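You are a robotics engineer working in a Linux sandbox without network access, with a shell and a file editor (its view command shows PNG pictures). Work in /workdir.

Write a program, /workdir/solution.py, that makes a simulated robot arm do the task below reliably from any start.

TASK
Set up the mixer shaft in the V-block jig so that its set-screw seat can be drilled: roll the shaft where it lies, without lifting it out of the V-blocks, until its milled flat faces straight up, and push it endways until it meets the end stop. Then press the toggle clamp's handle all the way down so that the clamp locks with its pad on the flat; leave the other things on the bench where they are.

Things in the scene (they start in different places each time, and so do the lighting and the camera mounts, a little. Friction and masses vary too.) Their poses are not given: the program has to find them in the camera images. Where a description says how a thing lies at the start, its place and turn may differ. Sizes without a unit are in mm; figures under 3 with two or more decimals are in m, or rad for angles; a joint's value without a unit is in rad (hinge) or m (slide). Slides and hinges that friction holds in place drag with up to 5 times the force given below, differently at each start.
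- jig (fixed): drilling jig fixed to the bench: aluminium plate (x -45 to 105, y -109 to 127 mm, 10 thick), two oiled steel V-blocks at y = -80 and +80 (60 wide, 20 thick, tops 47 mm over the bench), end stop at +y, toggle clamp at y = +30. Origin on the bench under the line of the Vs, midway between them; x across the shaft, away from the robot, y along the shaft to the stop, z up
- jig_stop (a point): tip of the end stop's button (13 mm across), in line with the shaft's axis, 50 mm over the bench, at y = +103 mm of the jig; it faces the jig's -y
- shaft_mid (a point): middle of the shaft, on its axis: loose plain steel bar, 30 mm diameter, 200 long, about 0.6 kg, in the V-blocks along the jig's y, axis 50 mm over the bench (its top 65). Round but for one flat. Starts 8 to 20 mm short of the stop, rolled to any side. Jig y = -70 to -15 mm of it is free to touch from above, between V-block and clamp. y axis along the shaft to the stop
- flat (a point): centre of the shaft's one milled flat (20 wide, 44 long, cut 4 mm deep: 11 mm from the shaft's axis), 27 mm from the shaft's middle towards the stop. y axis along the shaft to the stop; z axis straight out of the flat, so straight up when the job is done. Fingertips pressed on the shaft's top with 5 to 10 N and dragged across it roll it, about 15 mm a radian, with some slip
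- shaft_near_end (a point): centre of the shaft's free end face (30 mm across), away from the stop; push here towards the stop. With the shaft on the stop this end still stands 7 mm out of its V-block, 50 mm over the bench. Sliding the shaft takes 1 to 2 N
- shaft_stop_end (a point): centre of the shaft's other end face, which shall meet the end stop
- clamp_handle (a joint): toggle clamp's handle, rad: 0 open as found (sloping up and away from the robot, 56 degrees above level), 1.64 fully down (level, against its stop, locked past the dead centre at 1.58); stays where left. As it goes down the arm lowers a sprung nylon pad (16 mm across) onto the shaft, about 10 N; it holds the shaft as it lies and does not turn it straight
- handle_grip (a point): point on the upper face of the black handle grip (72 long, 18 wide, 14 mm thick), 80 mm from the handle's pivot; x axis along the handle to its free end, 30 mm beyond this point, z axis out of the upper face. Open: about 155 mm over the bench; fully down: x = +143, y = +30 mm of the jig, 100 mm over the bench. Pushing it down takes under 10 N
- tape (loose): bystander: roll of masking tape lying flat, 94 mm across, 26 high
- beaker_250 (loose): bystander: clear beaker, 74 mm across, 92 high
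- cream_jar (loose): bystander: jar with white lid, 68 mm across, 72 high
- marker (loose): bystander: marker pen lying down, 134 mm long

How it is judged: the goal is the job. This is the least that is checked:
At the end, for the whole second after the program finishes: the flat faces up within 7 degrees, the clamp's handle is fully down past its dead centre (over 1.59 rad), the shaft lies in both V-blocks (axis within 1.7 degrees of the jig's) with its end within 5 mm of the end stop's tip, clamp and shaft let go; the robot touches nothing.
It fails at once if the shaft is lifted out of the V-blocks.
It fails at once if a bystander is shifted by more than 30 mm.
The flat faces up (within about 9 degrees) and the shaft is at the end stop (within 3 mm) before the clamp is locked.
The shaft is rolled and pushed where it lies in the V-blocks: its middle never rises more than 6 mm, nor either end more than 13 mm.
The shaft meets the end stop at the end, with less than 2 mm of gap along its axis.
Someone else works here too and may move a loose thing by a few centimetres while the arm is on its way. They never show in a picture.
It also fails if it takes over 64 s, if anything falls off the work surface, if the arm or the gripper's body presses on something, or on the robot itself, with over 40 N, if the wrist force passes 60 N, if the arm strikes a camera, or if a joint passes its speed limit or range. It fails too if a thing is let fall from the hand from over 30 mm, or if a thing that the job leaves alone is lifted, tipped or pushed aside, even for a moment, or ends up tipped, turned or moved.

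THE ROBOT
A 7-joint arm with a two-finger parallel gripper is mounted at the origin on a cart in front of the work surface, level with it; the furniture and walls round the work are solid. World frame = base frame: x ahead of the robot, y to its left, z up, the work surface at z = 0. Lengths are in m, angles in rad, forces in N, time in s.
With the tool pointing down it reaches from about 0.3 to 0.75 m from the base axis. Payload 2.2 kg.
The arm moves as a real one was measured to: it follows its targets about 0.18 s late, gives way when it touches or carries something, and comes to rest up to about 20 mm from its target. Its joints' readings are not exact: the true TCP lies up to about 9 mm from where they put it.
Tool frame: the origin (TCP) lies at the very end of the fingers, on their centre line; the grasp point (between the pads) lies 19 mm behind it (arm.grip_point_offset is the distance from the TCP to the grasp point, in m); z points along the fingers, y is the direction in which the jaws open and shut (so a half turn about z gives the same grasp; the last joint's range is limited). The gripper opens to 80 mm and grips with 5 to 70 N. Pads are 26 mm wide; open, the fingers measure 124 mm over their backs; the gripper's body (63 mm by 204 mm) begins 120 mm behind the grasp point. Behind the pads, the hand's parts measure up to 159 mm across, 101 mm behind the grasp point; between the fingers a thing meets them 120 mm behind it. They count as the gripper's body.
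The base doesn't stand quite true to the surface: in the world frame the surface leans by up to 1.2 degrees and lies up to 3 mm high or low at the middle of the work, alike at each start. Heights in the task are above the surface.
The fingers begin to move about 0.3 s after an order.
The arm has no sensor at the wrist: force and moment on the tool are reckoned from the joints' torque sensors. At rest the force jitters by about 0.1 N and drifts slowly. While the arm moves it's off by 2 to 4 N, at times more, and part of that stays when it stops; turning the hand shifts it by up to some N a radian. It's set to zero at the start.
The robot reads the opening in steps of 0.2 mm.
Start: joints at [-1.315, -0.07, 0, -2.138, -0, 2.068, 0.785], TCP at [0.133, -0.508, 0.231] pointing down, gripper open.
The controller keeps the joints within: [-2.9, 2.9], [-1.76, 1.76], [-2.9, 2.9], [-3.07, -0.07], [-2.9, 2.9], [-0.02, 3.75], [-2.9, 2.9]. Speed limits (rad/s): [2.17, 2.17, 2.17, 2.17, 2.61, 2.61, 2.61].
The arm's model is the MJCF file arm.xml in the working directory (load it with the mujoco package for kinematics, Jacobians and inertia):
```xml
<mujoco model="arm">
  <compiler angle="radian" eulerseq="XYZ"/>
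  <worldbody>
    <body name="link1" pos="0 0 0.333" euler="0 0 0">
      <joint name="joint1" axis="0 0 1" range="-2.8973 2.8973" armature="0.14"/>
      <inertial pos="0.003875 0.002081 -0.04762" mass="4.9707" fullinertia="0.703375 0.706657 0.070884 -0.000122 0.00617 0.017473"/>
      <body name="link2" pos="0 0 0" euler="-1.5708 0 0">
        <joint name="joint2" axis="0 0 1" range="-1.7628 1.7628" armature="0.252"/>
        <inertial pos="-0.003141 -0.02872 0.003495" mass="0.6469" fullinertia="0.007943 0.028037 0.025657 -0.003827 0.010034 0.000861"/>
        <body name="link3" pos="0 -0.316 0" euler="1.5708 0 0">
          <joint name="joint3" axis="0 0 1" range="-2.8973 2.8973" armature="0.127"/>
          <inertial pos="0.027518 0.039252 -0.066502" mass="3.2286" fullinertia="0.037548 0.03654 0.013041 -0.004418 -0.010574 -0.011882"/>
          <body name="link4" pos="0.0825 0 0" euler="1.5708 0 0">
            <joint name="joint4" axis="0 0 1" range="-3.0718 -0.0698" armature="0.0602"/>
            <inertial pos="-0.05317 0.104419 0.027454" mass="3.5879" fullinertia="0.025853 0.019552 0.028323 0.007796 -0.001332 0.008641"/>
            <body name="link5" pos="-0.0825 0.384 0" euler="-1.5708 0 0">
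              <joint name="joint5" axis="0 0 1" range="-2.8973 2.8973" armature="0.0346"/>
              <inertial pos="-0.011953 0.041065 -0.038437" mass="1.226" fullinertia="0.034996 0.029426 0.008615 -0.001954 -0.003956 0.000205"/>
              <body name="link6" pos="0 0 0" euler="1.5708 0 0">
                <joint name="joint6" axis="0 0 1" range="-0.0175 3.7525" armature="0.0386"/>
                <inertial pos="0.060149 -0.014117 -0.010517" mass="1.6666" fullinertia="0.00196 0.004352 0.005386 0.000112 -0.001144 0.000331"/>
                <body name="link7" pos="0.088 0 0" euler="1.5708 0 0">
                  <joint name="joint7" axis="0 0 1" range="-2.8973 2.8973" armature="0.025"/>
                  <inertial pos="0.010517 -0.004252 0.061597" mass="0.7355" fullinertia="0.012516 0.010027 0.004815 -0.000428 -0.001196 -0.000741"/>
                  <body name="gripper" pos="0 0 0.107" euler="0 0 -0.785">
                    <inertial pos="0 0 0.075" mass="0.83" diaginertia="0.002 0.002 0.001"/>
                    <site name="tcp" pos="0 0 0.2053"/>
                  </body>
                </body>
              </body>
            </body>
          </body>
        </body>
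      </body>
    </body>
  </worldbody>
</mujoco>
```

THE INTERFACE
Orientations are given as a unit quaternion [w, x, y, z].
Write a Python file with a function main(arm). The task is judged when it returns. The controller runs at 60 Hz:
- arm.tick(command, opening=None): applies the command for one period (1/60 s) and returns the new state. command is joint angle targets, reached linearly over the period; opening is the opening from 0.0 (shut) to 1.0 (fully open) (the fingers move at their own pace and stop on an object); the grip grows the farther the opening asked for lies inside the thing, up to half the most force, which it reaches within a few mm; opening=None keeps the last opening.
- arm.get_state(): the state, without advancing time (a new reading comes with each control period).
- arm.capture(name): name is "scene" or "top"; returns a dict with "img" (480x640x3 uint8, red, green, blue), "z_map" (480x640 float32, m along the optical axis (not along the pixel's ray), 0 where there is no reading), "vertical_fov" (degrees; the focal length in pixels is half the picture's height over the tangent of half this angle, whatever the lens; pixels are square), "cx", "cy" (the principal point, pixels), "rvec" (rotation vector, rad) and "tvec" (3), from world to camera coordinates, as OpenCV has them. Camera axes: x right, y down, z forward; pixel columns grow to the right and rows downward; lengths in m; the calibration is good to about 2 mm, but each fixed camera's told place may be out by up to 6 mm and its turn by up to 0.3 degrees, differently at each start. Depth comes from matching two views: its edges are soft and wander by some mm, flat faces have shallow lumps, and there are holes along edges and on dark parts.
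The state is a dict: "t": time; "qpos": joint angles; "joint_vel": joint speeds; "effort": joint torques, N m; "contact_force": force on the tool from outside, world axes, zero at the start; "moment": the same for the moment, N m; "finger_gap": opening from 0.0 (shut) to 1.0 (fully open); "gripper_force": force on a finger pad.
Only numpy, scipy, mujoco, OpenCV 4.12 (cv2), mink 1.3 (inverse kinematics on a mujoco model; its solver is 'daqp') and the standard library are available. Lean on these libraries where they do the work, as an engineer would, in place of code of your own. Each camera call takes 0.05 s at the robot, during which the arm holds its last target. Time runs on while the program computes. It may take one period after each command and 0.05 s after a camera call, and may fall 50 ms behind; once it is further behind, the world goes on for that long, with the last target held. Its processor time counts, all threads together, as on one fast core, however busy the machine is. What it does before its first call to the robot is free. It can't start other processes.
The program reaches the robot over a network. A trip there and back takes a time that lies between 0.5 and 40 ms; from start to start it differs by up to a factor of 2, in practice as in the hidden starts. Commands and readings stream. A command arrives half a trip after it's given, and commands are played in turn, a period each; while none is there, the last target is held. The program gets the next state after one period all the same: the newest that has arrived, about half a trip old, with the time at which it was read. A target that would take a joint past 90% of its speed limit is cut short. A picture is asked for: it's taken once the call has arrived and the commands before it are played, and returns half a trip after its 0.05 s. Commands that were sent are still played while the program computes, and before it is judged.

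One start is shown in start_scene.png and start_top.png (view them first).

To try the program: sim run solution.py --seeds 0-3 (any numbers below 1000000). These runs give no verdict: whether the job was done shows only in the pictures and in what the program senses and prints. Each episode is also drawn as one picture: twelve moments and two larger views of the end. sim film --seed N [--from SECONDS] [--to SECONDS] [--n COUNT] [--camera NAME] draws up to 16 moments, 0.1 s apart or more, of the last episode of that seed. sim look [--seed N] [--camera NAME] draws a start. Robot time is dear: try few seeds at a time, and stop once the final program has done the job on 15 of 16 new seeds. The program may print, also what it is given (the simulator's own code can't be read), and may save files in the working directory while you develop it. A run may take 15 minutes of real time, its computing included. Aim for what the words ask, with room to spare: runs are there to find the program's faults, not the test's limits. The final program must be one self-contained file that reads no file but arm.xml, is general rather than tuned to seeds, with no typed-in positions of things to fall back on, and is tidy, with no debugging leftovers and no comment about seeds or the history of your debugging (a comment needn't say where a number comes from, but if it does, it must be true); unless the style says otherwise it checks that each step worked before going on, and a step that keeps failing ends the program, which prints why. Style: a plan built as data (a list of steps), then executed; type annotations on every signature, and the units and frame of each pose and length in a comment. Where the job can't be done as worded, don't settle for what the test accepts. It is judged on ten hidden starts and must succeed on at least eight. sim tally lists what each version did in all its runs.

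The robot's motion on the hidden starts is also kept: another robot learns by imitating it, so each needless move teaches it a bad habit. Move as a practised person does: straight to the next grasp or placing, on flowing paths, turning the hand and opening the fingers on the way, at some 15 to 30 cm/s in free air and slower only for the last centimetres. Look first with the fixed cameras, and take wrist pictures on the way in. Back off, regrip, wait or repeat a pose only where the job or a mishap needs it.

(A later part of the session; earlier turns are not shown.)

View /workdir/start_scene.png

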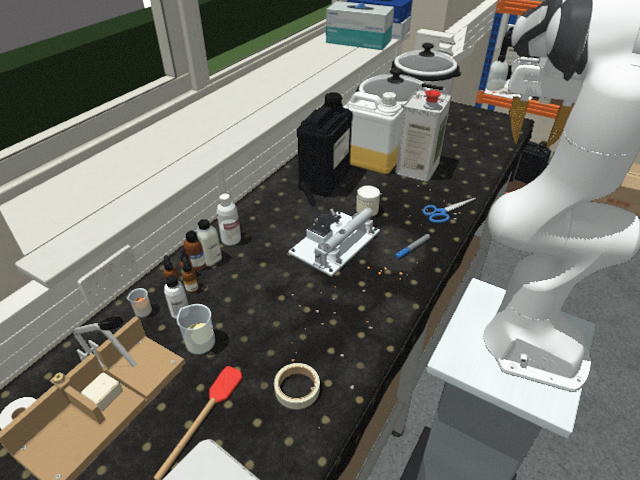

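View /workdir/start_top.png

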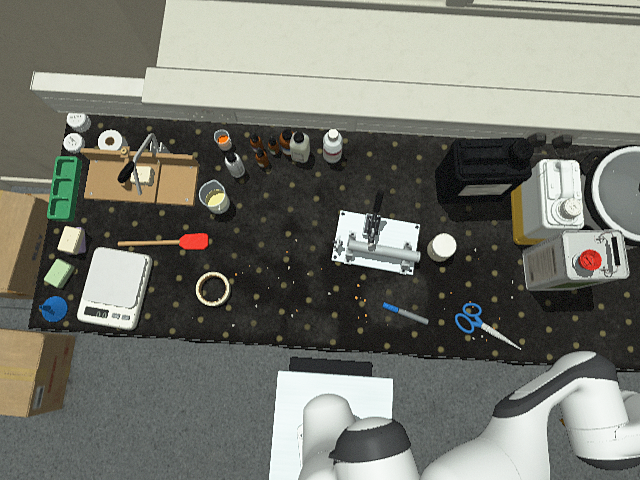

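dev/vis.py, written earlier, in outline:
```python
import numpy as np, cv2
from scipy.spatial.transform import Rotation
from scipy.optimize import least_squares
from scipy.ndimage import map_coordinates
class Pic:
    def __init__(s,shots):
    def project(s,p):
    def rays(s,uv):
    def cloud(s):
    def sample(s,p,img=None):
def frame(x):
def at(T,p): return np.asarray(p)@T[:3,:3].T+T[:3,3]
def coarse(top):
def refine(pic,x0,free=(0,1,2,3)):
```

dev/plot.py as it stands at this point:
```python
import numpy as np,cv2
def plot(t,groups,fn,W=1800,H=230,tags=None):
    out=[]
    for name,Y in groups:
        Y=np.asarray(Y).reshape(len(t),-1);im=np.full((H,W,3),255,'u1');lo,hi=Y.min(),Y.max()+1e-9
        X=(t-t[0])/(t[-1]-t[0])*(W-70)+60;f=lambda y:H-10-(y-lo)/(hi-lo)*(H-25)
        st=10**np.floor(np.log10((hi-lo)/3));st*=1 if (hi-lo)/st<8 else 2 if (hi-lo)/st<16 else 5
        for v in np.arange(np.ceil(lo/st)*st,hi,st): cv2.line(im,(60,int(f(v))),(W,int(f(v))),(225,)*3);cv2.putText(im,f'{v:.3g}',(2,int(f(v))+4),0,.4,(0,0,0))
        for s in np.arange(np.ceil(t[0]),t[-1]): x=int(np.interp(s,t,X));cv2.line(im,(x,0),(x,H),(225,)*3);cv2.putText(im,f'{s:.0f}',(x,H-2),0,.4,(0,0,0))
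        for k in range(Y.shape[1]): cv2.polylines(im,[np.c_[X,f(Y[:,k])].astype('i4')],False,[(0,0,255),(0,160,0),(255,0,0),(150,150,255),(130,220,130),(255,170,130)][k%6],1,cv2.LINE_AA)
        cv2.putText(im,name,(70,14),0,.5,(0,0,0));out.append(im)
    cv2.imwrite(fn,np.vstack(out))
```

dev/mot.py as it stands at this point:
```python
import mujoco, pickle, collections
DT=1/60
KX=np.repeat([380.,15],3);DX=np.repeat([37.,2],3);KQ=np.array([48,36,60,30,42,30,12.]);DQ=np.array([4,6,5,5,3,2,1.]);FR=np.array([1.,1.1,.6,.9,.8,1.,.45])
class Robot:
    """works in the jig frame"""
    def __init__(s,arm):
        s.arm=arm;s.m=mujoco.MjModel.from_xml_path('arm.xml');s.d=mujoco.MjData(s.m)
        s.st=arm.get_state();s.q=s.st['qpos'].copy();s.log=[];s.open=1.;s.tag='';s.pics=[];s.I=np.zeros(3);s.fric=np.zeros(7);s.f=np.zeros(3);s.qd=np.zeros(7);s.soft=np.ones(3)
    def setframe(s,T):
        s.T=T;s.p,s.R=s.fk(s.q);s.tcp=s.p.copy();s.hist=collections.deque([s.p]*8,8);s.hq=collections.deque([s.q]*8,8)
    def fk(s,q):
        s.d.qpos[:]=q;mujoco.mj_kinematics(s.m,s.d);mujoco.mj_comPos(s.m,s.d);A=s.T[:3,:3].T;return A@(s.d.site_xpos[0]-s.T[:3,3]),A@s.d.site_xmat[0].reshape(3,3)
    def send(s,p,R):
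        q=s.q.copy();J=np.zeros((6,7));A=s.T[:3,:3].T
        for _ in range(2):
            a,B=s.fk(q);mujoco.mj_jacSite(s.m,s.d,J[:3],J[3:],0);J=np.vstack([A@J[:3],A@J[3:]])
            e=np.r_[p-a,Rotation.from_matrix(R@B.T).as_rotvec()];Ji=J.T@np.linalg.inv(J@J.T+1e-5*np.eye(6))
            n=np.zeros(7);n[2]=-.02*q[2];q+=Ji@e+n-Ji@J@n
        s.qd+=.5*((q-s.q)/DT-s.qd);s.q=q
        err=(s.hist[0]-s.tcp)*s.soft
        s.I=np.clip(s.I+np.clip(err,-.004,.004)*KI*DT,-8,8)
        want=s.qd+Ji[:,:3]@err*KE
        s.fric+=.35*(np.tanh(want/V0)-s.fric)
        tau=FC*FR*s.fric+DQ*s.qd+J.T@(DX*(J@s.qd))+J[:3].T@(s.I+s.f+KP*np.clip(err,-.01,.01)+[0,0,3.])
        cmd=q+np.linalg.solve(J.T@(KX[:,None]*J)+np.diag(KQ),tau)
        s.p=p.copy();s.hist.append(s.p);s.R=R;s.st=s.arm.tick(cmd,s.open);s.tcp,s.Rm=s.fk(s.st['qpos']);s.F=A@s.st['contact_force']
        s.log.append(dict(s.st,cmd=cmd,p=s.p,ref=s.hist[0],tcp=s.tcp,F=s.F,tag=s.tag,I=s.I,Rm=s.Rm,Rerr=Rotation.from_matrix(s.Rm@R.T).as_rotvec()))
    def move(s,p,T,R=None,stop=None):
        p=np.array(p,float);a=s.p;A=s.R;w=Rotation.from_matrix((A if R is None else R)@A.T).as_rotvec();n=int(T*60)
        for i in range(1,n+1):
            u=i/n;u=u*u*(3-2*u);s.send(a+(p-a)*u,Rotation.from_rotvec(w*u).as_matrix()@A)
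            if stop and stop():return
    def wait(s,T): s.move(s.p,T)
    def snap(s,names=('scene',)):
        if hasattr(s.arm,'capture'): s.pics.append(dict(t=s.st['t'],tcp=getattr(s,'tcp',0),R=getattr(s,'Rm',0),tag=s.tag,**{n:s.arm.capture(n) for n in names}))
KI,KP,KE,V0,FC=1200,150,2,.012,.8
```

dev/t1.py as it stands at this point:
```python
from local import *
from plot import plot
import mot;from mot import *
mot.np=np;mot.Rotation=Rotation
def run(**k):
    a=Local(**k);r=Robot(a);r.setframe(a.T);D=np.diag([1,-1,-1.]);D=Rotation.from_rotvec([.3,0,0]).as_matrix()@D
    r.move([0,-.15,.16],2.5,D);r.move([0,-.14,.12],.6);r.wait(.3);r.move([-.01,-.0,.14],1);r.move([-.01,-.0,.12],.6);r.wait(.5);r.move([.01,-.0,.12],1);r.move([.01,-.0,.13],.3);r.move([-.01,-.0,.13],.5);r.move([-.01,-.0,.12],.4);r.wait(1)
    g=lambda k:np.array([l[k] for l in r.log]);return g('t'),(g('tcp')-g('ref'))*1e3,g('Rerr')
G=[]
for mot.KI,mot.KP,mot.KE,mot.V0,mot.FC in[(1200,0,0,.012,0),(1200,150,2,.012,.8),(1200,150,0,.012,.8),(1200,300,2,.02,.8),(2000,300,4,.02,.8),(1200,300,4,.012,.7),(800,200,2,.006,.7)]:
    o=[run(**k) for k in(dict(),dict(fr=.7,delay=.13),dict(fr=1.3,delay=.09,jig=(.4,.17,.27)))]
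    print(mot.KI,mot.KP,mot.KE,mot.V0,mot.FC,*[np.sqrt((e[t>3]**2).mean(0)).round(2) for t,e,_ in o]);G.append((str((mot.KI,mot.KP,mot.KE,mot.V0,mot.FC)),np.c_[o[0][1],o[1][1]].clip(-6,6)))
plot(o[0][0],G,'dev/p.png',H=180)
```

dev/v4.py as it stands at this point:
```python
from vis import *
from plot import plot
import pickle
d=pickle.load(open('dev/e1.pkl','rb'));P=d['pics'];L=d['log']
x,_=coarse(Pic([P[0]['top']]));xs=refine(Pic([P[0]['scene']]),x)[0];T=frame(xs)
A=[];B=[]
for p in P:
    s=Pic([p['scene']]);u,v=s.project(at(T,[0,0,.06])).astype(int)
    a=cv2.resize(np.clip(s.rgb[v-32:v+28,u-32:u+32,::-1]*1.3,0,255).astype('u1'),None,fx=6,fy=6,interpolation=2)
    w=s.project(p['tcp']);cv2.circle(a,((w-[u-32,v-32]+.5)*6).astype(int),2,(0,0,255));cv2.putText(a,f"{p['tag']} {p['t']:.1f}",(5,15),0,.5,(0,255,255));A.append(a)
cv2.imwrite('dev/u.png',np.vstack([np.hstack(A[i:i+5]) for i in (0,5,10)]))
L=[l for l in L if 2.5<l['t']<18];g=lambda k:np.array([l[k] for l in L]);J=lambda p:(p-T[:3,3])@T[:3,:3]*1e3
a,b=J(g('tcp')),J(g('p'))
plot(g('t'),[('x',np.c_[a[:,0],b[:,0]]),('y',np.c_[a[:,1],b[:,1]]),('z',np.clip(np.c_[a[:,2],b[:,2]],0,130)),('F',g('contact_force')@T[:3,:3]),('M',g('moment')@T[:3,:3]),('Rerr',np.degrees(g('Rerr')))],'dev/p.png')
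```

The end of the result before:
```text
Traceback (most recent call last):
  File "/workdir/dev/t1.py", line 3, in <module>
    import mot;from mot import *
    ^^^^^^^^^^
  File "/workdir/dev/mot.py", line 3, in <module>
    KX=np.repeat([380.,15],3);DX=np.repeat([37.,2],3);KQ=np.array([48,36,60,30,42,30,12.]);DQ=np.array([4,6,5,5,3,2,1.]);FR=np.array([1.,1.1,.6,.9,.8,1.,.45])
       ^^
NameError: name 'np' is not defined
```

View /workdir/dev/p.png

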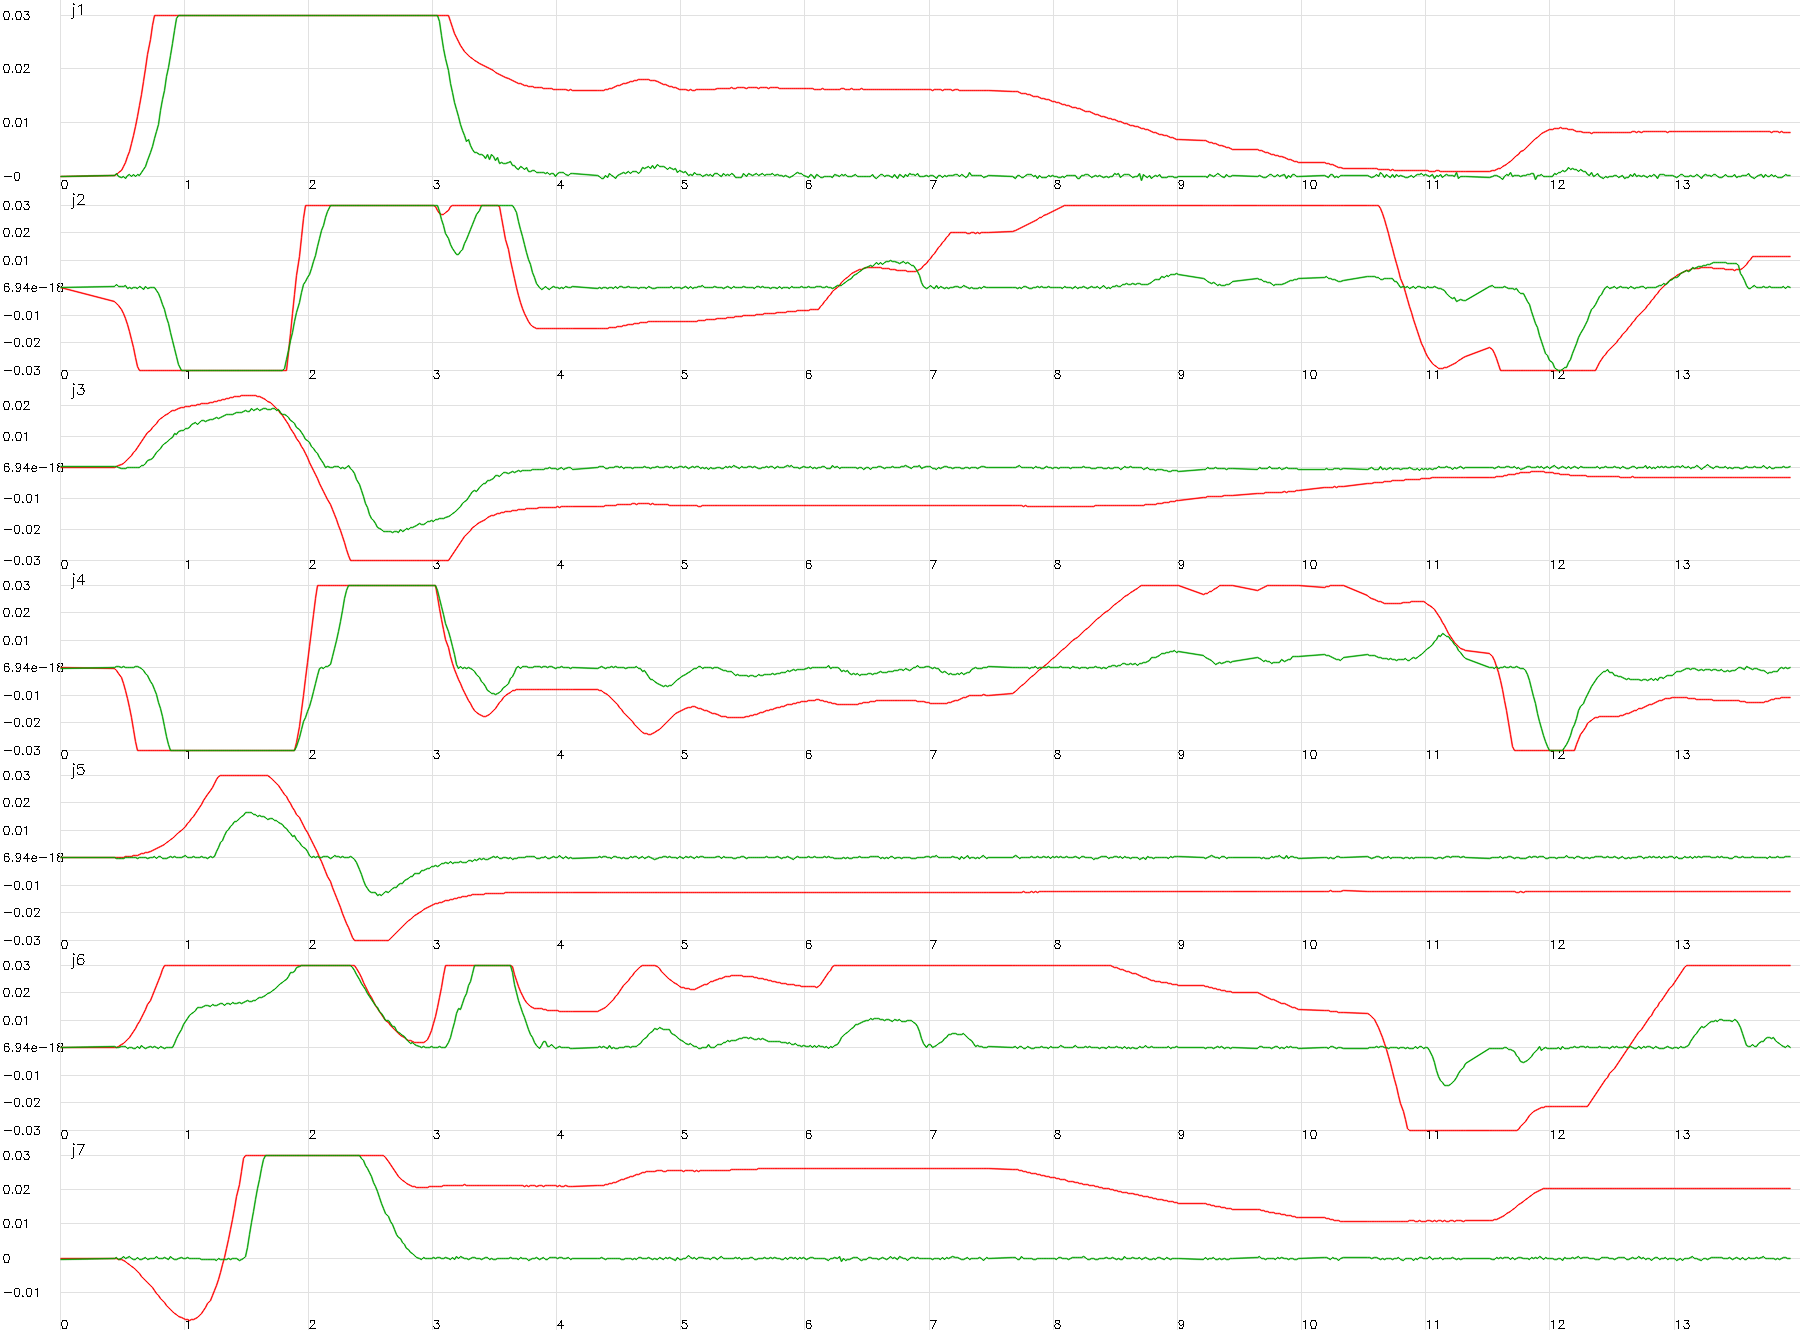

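```bash
cd /workdir; sed -i '1i import numpy as np\nfrom scipy.spatial.transform import Rotation' dev/mot.py; python dev/t1.py
```

View /workdir/dev/p.png

```text
1200 0 0 0.012 0 [3.43 3.13 4.04] [3.02 3.9  4.1 ] [4.44 2.39 3.57]
1200 150 2 0.012 0.8 [1.48 2.57 2.61] [1.57 3.25 2.75] [1.92 2.18 2.52]
1200 150 0 0.012 0.8 [1.57 2.59 2.89] [1.77 3.18 3.08] [2.13 2.18 2.73]
1200 300 2 0.02 0.8 [1.53 2.27 2.62] [1.68 2.98 3.  ] [1.76 1.87 2.42]
2000 300 4 0.02 0.8 [1.93 2.55 2.78] [2.09 3.45 3.4 ] [1.74 2.05 2.56]
1200 300 4 0.012 0.7 [1.57 2.23 2.59] [1.66 2.97 2.96] [1.85 1.85 2.45]
800 200 2 0.006 0.7 [1.43 2.28 2.47] [1.42 2.93 2.65] [1.93 1.95 2.44]
```

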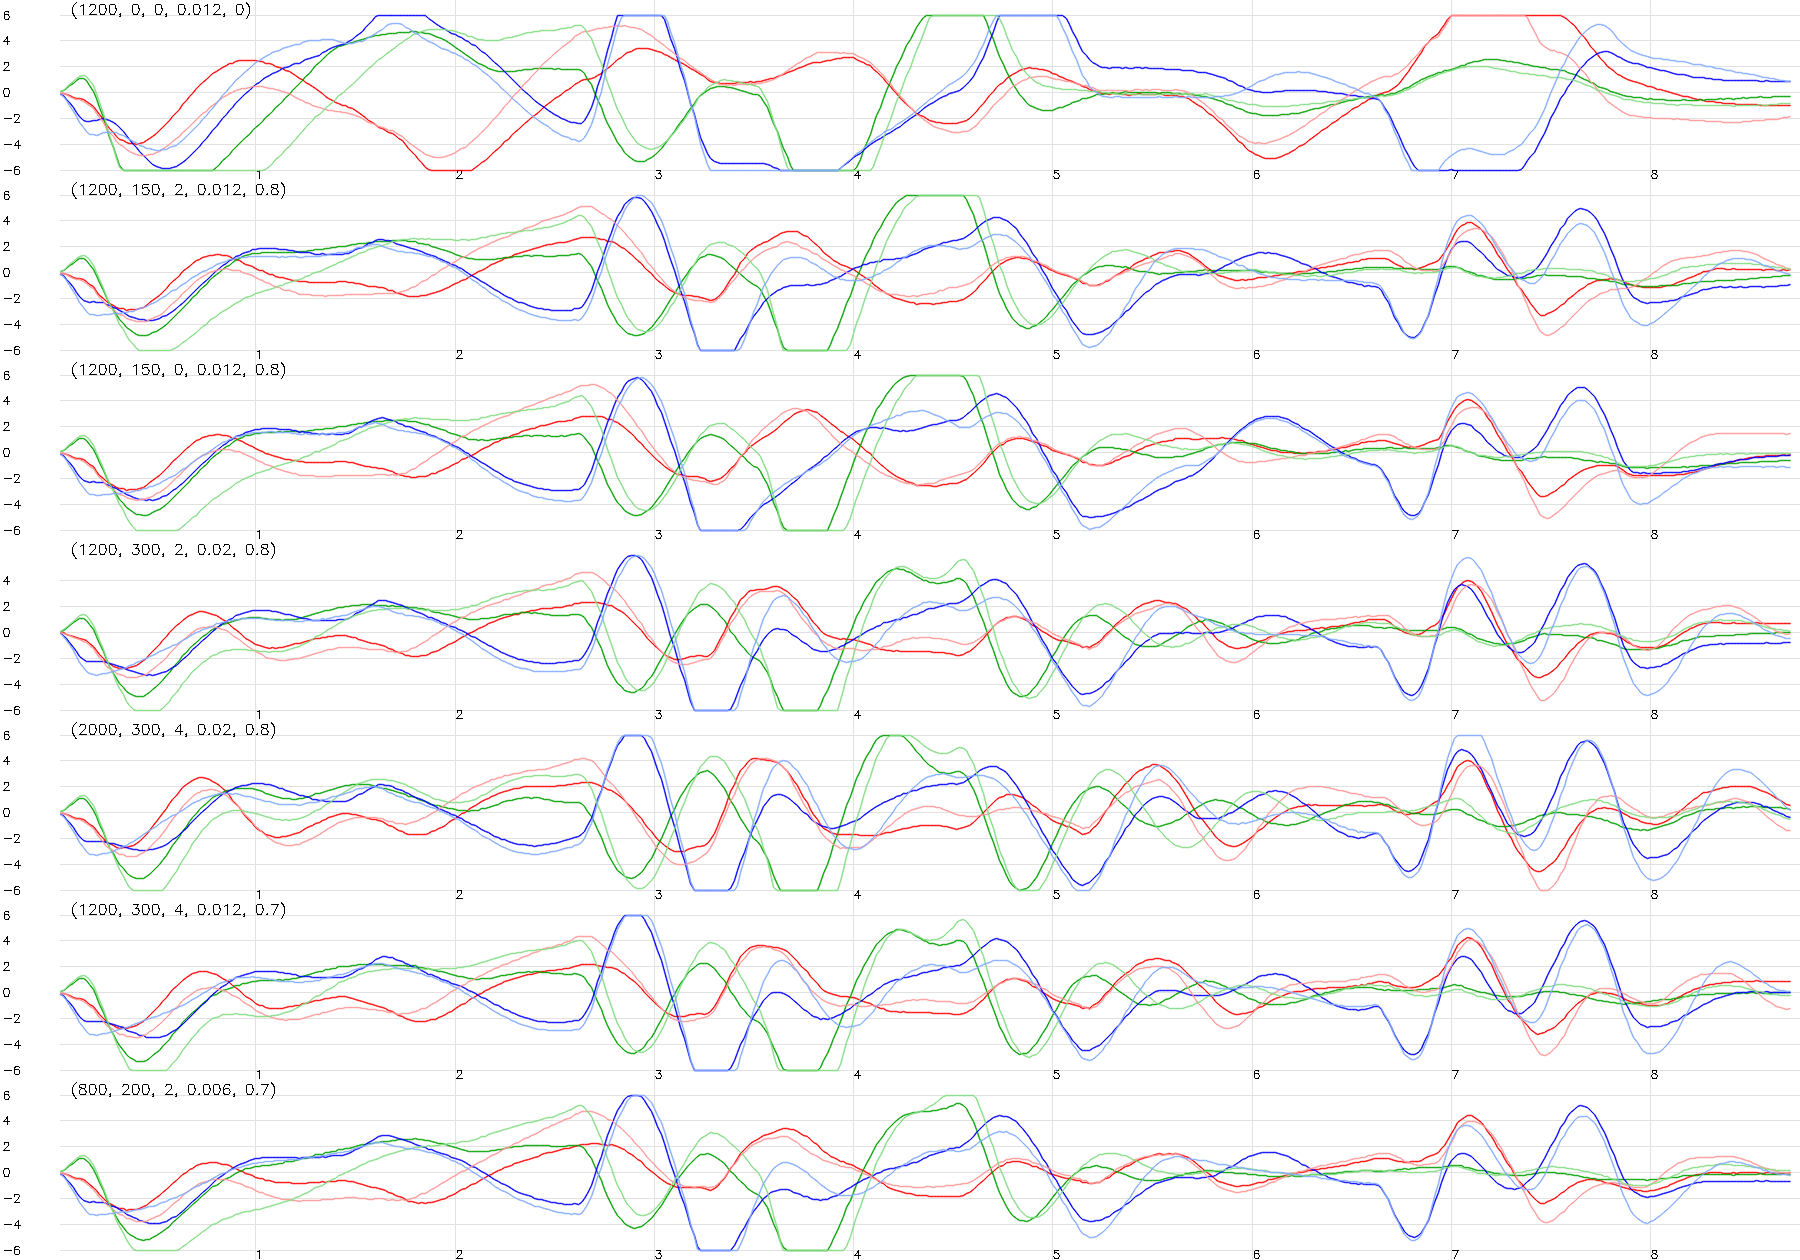

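```bash
cd /workdir; python - <<'E'
s=open('dev/mot.py').read()
s=s.replace("s.qd+=.5*((q-s.q)/DT-s.qd);s.q=q","dv=.6*((q-s.q)/DT-s.qd);s.qd+=dv;s.q=q;s.qdd+=.5*(dv/DT-s.qdd);mujoco.mj_makeM(s.m,s.d);Ma=np.zeros(7);mujoco.mj_mulM(s.m,s.d,Ma,s.qdd)")
s=s.replace("tau=FC","tau=np.clip(Ma,-5,5)+FC").replace("s.soft=np.ones(3)","s.soft=np.ones(3);s.qdd=np.zeros(7)").replace("u=u*u*(3-2*u)","u=u**3*(10-15*u+6*u*u)")
open('dev/mot.py','w').write(s)
s=open('dev/t1.py').read()
s=s.replace("[(1200,0,0,.012,0),(1200,150,2,.012,.8),(1200,150,0,.012,.8),(1200,300,2,.02,.8),(2000,300,4,.02,.8),(1200,300,4,.012,.7),(800,200,2,.006,.7)]","[(1200,150,2,.012,.8),(800,150,0,.012,.8),(800,150,2,.012,.9),(1200,300,2,.02,.8),(600,100,3,.012,.8),(800,200,2,.006,.8)]")
open('dev/t1.py','w').write(s)
E
python dev/t1.py
```

View /workdir/dev/p.png

```text
1200 150 2 0.012 0.8 [0.73 0.88 1.34] [0.89 1.6  1.58] [1.72 1.31 1.81]
800 150 0 0.012 0.8 [0.69 0.81 1.41] [0.84 1.47 1.87] [1.66 1.26 1.78]
800 150 2 0.012 0.9 [0.54 0.83 1.23] [0.82 1.46 1.52] [1.33 1.29 1.54]
1200 300 2 0.02 0.8 [0.7  0.91 1.46] [1.02 1.57 1.75] [1.68 1.11 1.78]
600 100 3 0.012 0.8 [0.62 0.75 1.13] [0.74 1.5  1.41] [1.55 1.26 1.76]
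800 200 2 0.006 0.8 [0.63 0.77 1.09] [0.76 1.44 1.42] [1.47 1.15 1.64]
```

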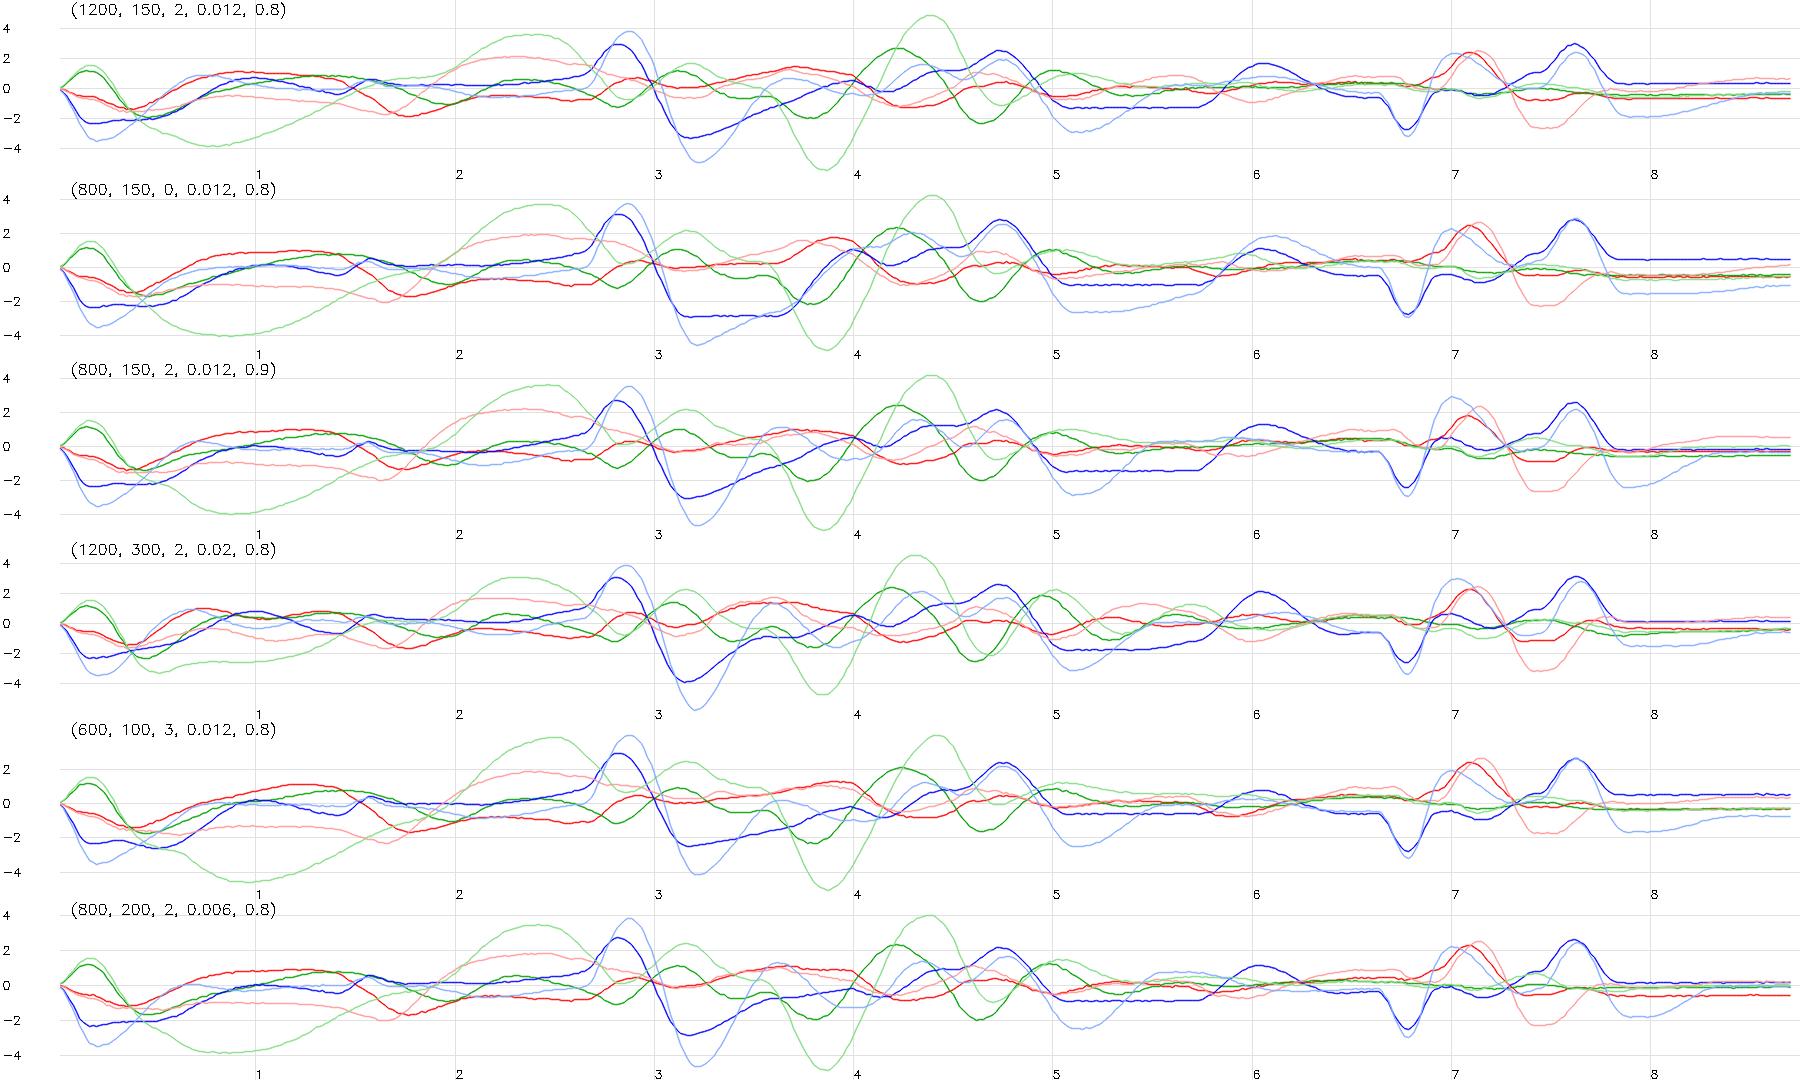

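```bash
cd /workdir; sed -i 's/^KI,KP,KE,V0,FC=.*/KI,KP,KE,V0,FC=800,150,2,.008,.85/' dev/mot.py; cat > dev/e2.py <<'E'
def guard(r,d,v,F,maxd):
    d=np.array(d,float);F0=r.F.copy();a=r.p.copy();k=0
    while (r.p-a)@d<maxd:
        k+=1;r.send(r.p+d*v*DT*min(1,k/8),r.R)
        if -(r.F-F0)@d>F:return True
def main(arm):
    np.set_printoptions(precision=1,suppress=True)
    r=Robot(arm);r.snap(('top','scene'));top=Pic([r.pics[0]['top']]);x,_=coarse(top);x=refine(top,x)[0];xs=refine(Pic([r.pics[0]['scene']]),x)[0]
    xm=(x+xs)/2;xm[2]=0;T=frame(xm);r.setframe(T);D=np.diag([1,-1,-1.]);D2=Rotation.from_rotvec([np.radians(18),0,0]).as_matrix()@D
    def say(n): print(n,round(r.st['t'],1),r.tcp*1e3,r.F,np.degrees(r.log[-1]['Rerr']))
    try:
        r.open=0;r.tag='go';r.move([0,-.14,.12],2.6,D);r.move([0,-.14,.057],.7);r.wait(.2);r.snap()
        for z in(.057,.05,.04,.028):
            r.tag='push';r.move([0,r.p[1],z],.35);r.wait(.2);guard(r,[0,1,0],.02,6,.06);r.wait(.1);say('end');r.move([0,r.tcp[1]-.008,z],.4)
        r.move([0,r.p[1]-.003,.046],.9,D2);r.wait(.2);r.snap();guard(r,[0,1,0],.02,6,.06);r.wait(.1);say('end tilted');y0=r.tcp[1]+.097
        r.move([0,r.tcp[1]-.008,.046],.4);r.move([0,r.p[1],.08],.5);r.move([0,y0+.005,.08],.8);r.move([0,y0+.005,.069],.4);r.wait(.2);r.snap()
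        r.tag='pad';guard(r,[0,1,0],.012,3.5,.03);say('pad');print('pad y',r.tcp[1]-y0);yp=r.tcp[1];r.snap()
        y=min(yp-.003,y0+.018)
        for k in range(2):
            r.tag='hover';r.move([r.p[0],y,.072],.4);r.move([-.011,y,.072],.5);r.wait(.2);F0=r.F.copy();r.tag='down';guard(r,[0,0,-1],.02,3,.02);r.soft[2]=0;say('top');r.snap()
            r.tag='drag';f=3.
            for i in range(130):
                f+=(8-(r.F[2]-F0[2]))*1.5*DT;r.f=np.array([0,0,-f]);p=r.p.copy();p[2]+=.1*(r.tcp[2]-p[2])
                if 15<i<110:p[0]+=.022/95
                r.send(p,r.R)
            say('dragged');r.snap();r.f=np.zeros(3);r.I[0]=0;r.soft[2]=1;r.tag='up';r.move([r.tcp[0],y,.074],.5)
        r.move([0,-.05,.1],.7);r.move([-.15,-.25,.2],1.2);r.wait(.2);r.snap(('top','scene'))
    finally:
        pickle.dump(dict(log=r.log,pics=r.pics,x=x,xs=xs,T=T),open(f'dev/e2.pkl','wb'))
E
cat dev/vis.py dev/mot.py dev/e2.py > dev/run.py; time sim run dev/run.py --seeds 7
cat > dev/v5.py <<'E'
from vis import *
from plot import plot
import pickle,sys
d=pickle.load(open(sys.argv[1],'rb'));P=d['pics'];L=d['log'];T=frame(d['xs']);A=[]
for p in P:
    s=Pic([p['scene']]);u,v=s.project(at(T,[0,-.03,.06])).astype(int)
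    a=cv2.resize(np.clip(s.rgb[v-45:v+35,u-40:u+40,::-1]*1.2,0,255).astype('u1'),None,fx=6,fy=6,interpolation=2)
    cv2.putText(a,f"{p['tag']} {p['t']:.1f}",(5,15),0,.5,(0,255,255));A.append(a)
A+=[A[0]*0]*(-len(A)%4);cv2.imwrite('dev/u.png',np.vstack([np.hstack(A[i:i+4]) for i in range(0,len(A),4)]))
L=[l for l in L if float(sys.argv[2])<l['t']<float(sys.argv[3])];g=lambda k:np.array([l[k] for l in L])
a,b=g('tcp')*1e3,g('ref')*1e3
plot(g('t'),[('x',np.c_[a[:,0],b[:,0]].clip(-20,20)),('y',np.c_[a[:,1],b[:,1]]),('z',np.clip(np.c_[a[:,2],b[:,2]],55,70)),('F',g('F')),('err',(a-b).clip(-8,8)),('Rerr',np.degrees(g('Rerr')))],'dev/p.png')
E
python dev/v5.py dev/e2.pkl 0 99
```

View /workdir/dev/u.png

View /workdir/dev/p.png

```text
seed 7: ran (31.42 s, 0.19 s of it while the program computed)
  peaks (forces smoothed over 0.04 s; joint_speed as a share of its limit): {'wrist_N': 8.72, 'joint_speed': 0.51}
  printed:
    end 7.0 [   0.4 -101.3   56.8] [-0.5 -7.3  1.5] [-0.3 -0.2  0.4]
    end 8.4 [  -0.1 -105.3   50. ] [-1.3 -4.3  0.9] [-0.2  0.1  0.5]
    end 10.1 [   0.3 -110.1   39.7] [-2.5 -7.2  0.5] [-0.4  0.   0.4]
    end 11.4 [  -0.1 -116.2   28.6] [ 1.4 -4.4 -0.2] [-0.2  0.   0.4]
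    end tilted 14.8 [  -0.1 -100.8   46.5] [-5.1 -6.7  1. ] [-0.2  0.1  0.7]
    pad 18.8 [-1.3 14.6 69.3] [-3.5 -4.4  1.9] [-0.3  0.1  0.7]
    pad y 0.018420187812514772
    top 20.6 [-11.6  11.8  64.2] [-2.2  0.4  3.7] [-0.2  0.1  0.3]
    dragged 22.8 [13.3 11.8 60. ] [-1.6  1.9  7. ] [ 0.1  0.  -0. ]
    top 25.0 [-12.5  11.5  66.7] [ 0.  -0.   2.8] [-0.2  0.2  0.4]
    dragged 27.2 [10.4 12.6 59.2] [-4.5  0.4  6.7] [ 0.2  0.6 -0.1]
seed 7 drawn, picture: /workdir/pics/film_11_7.png
1 run

real	2m36.573s
user	0m0.086s
sys	0m0.017s
```

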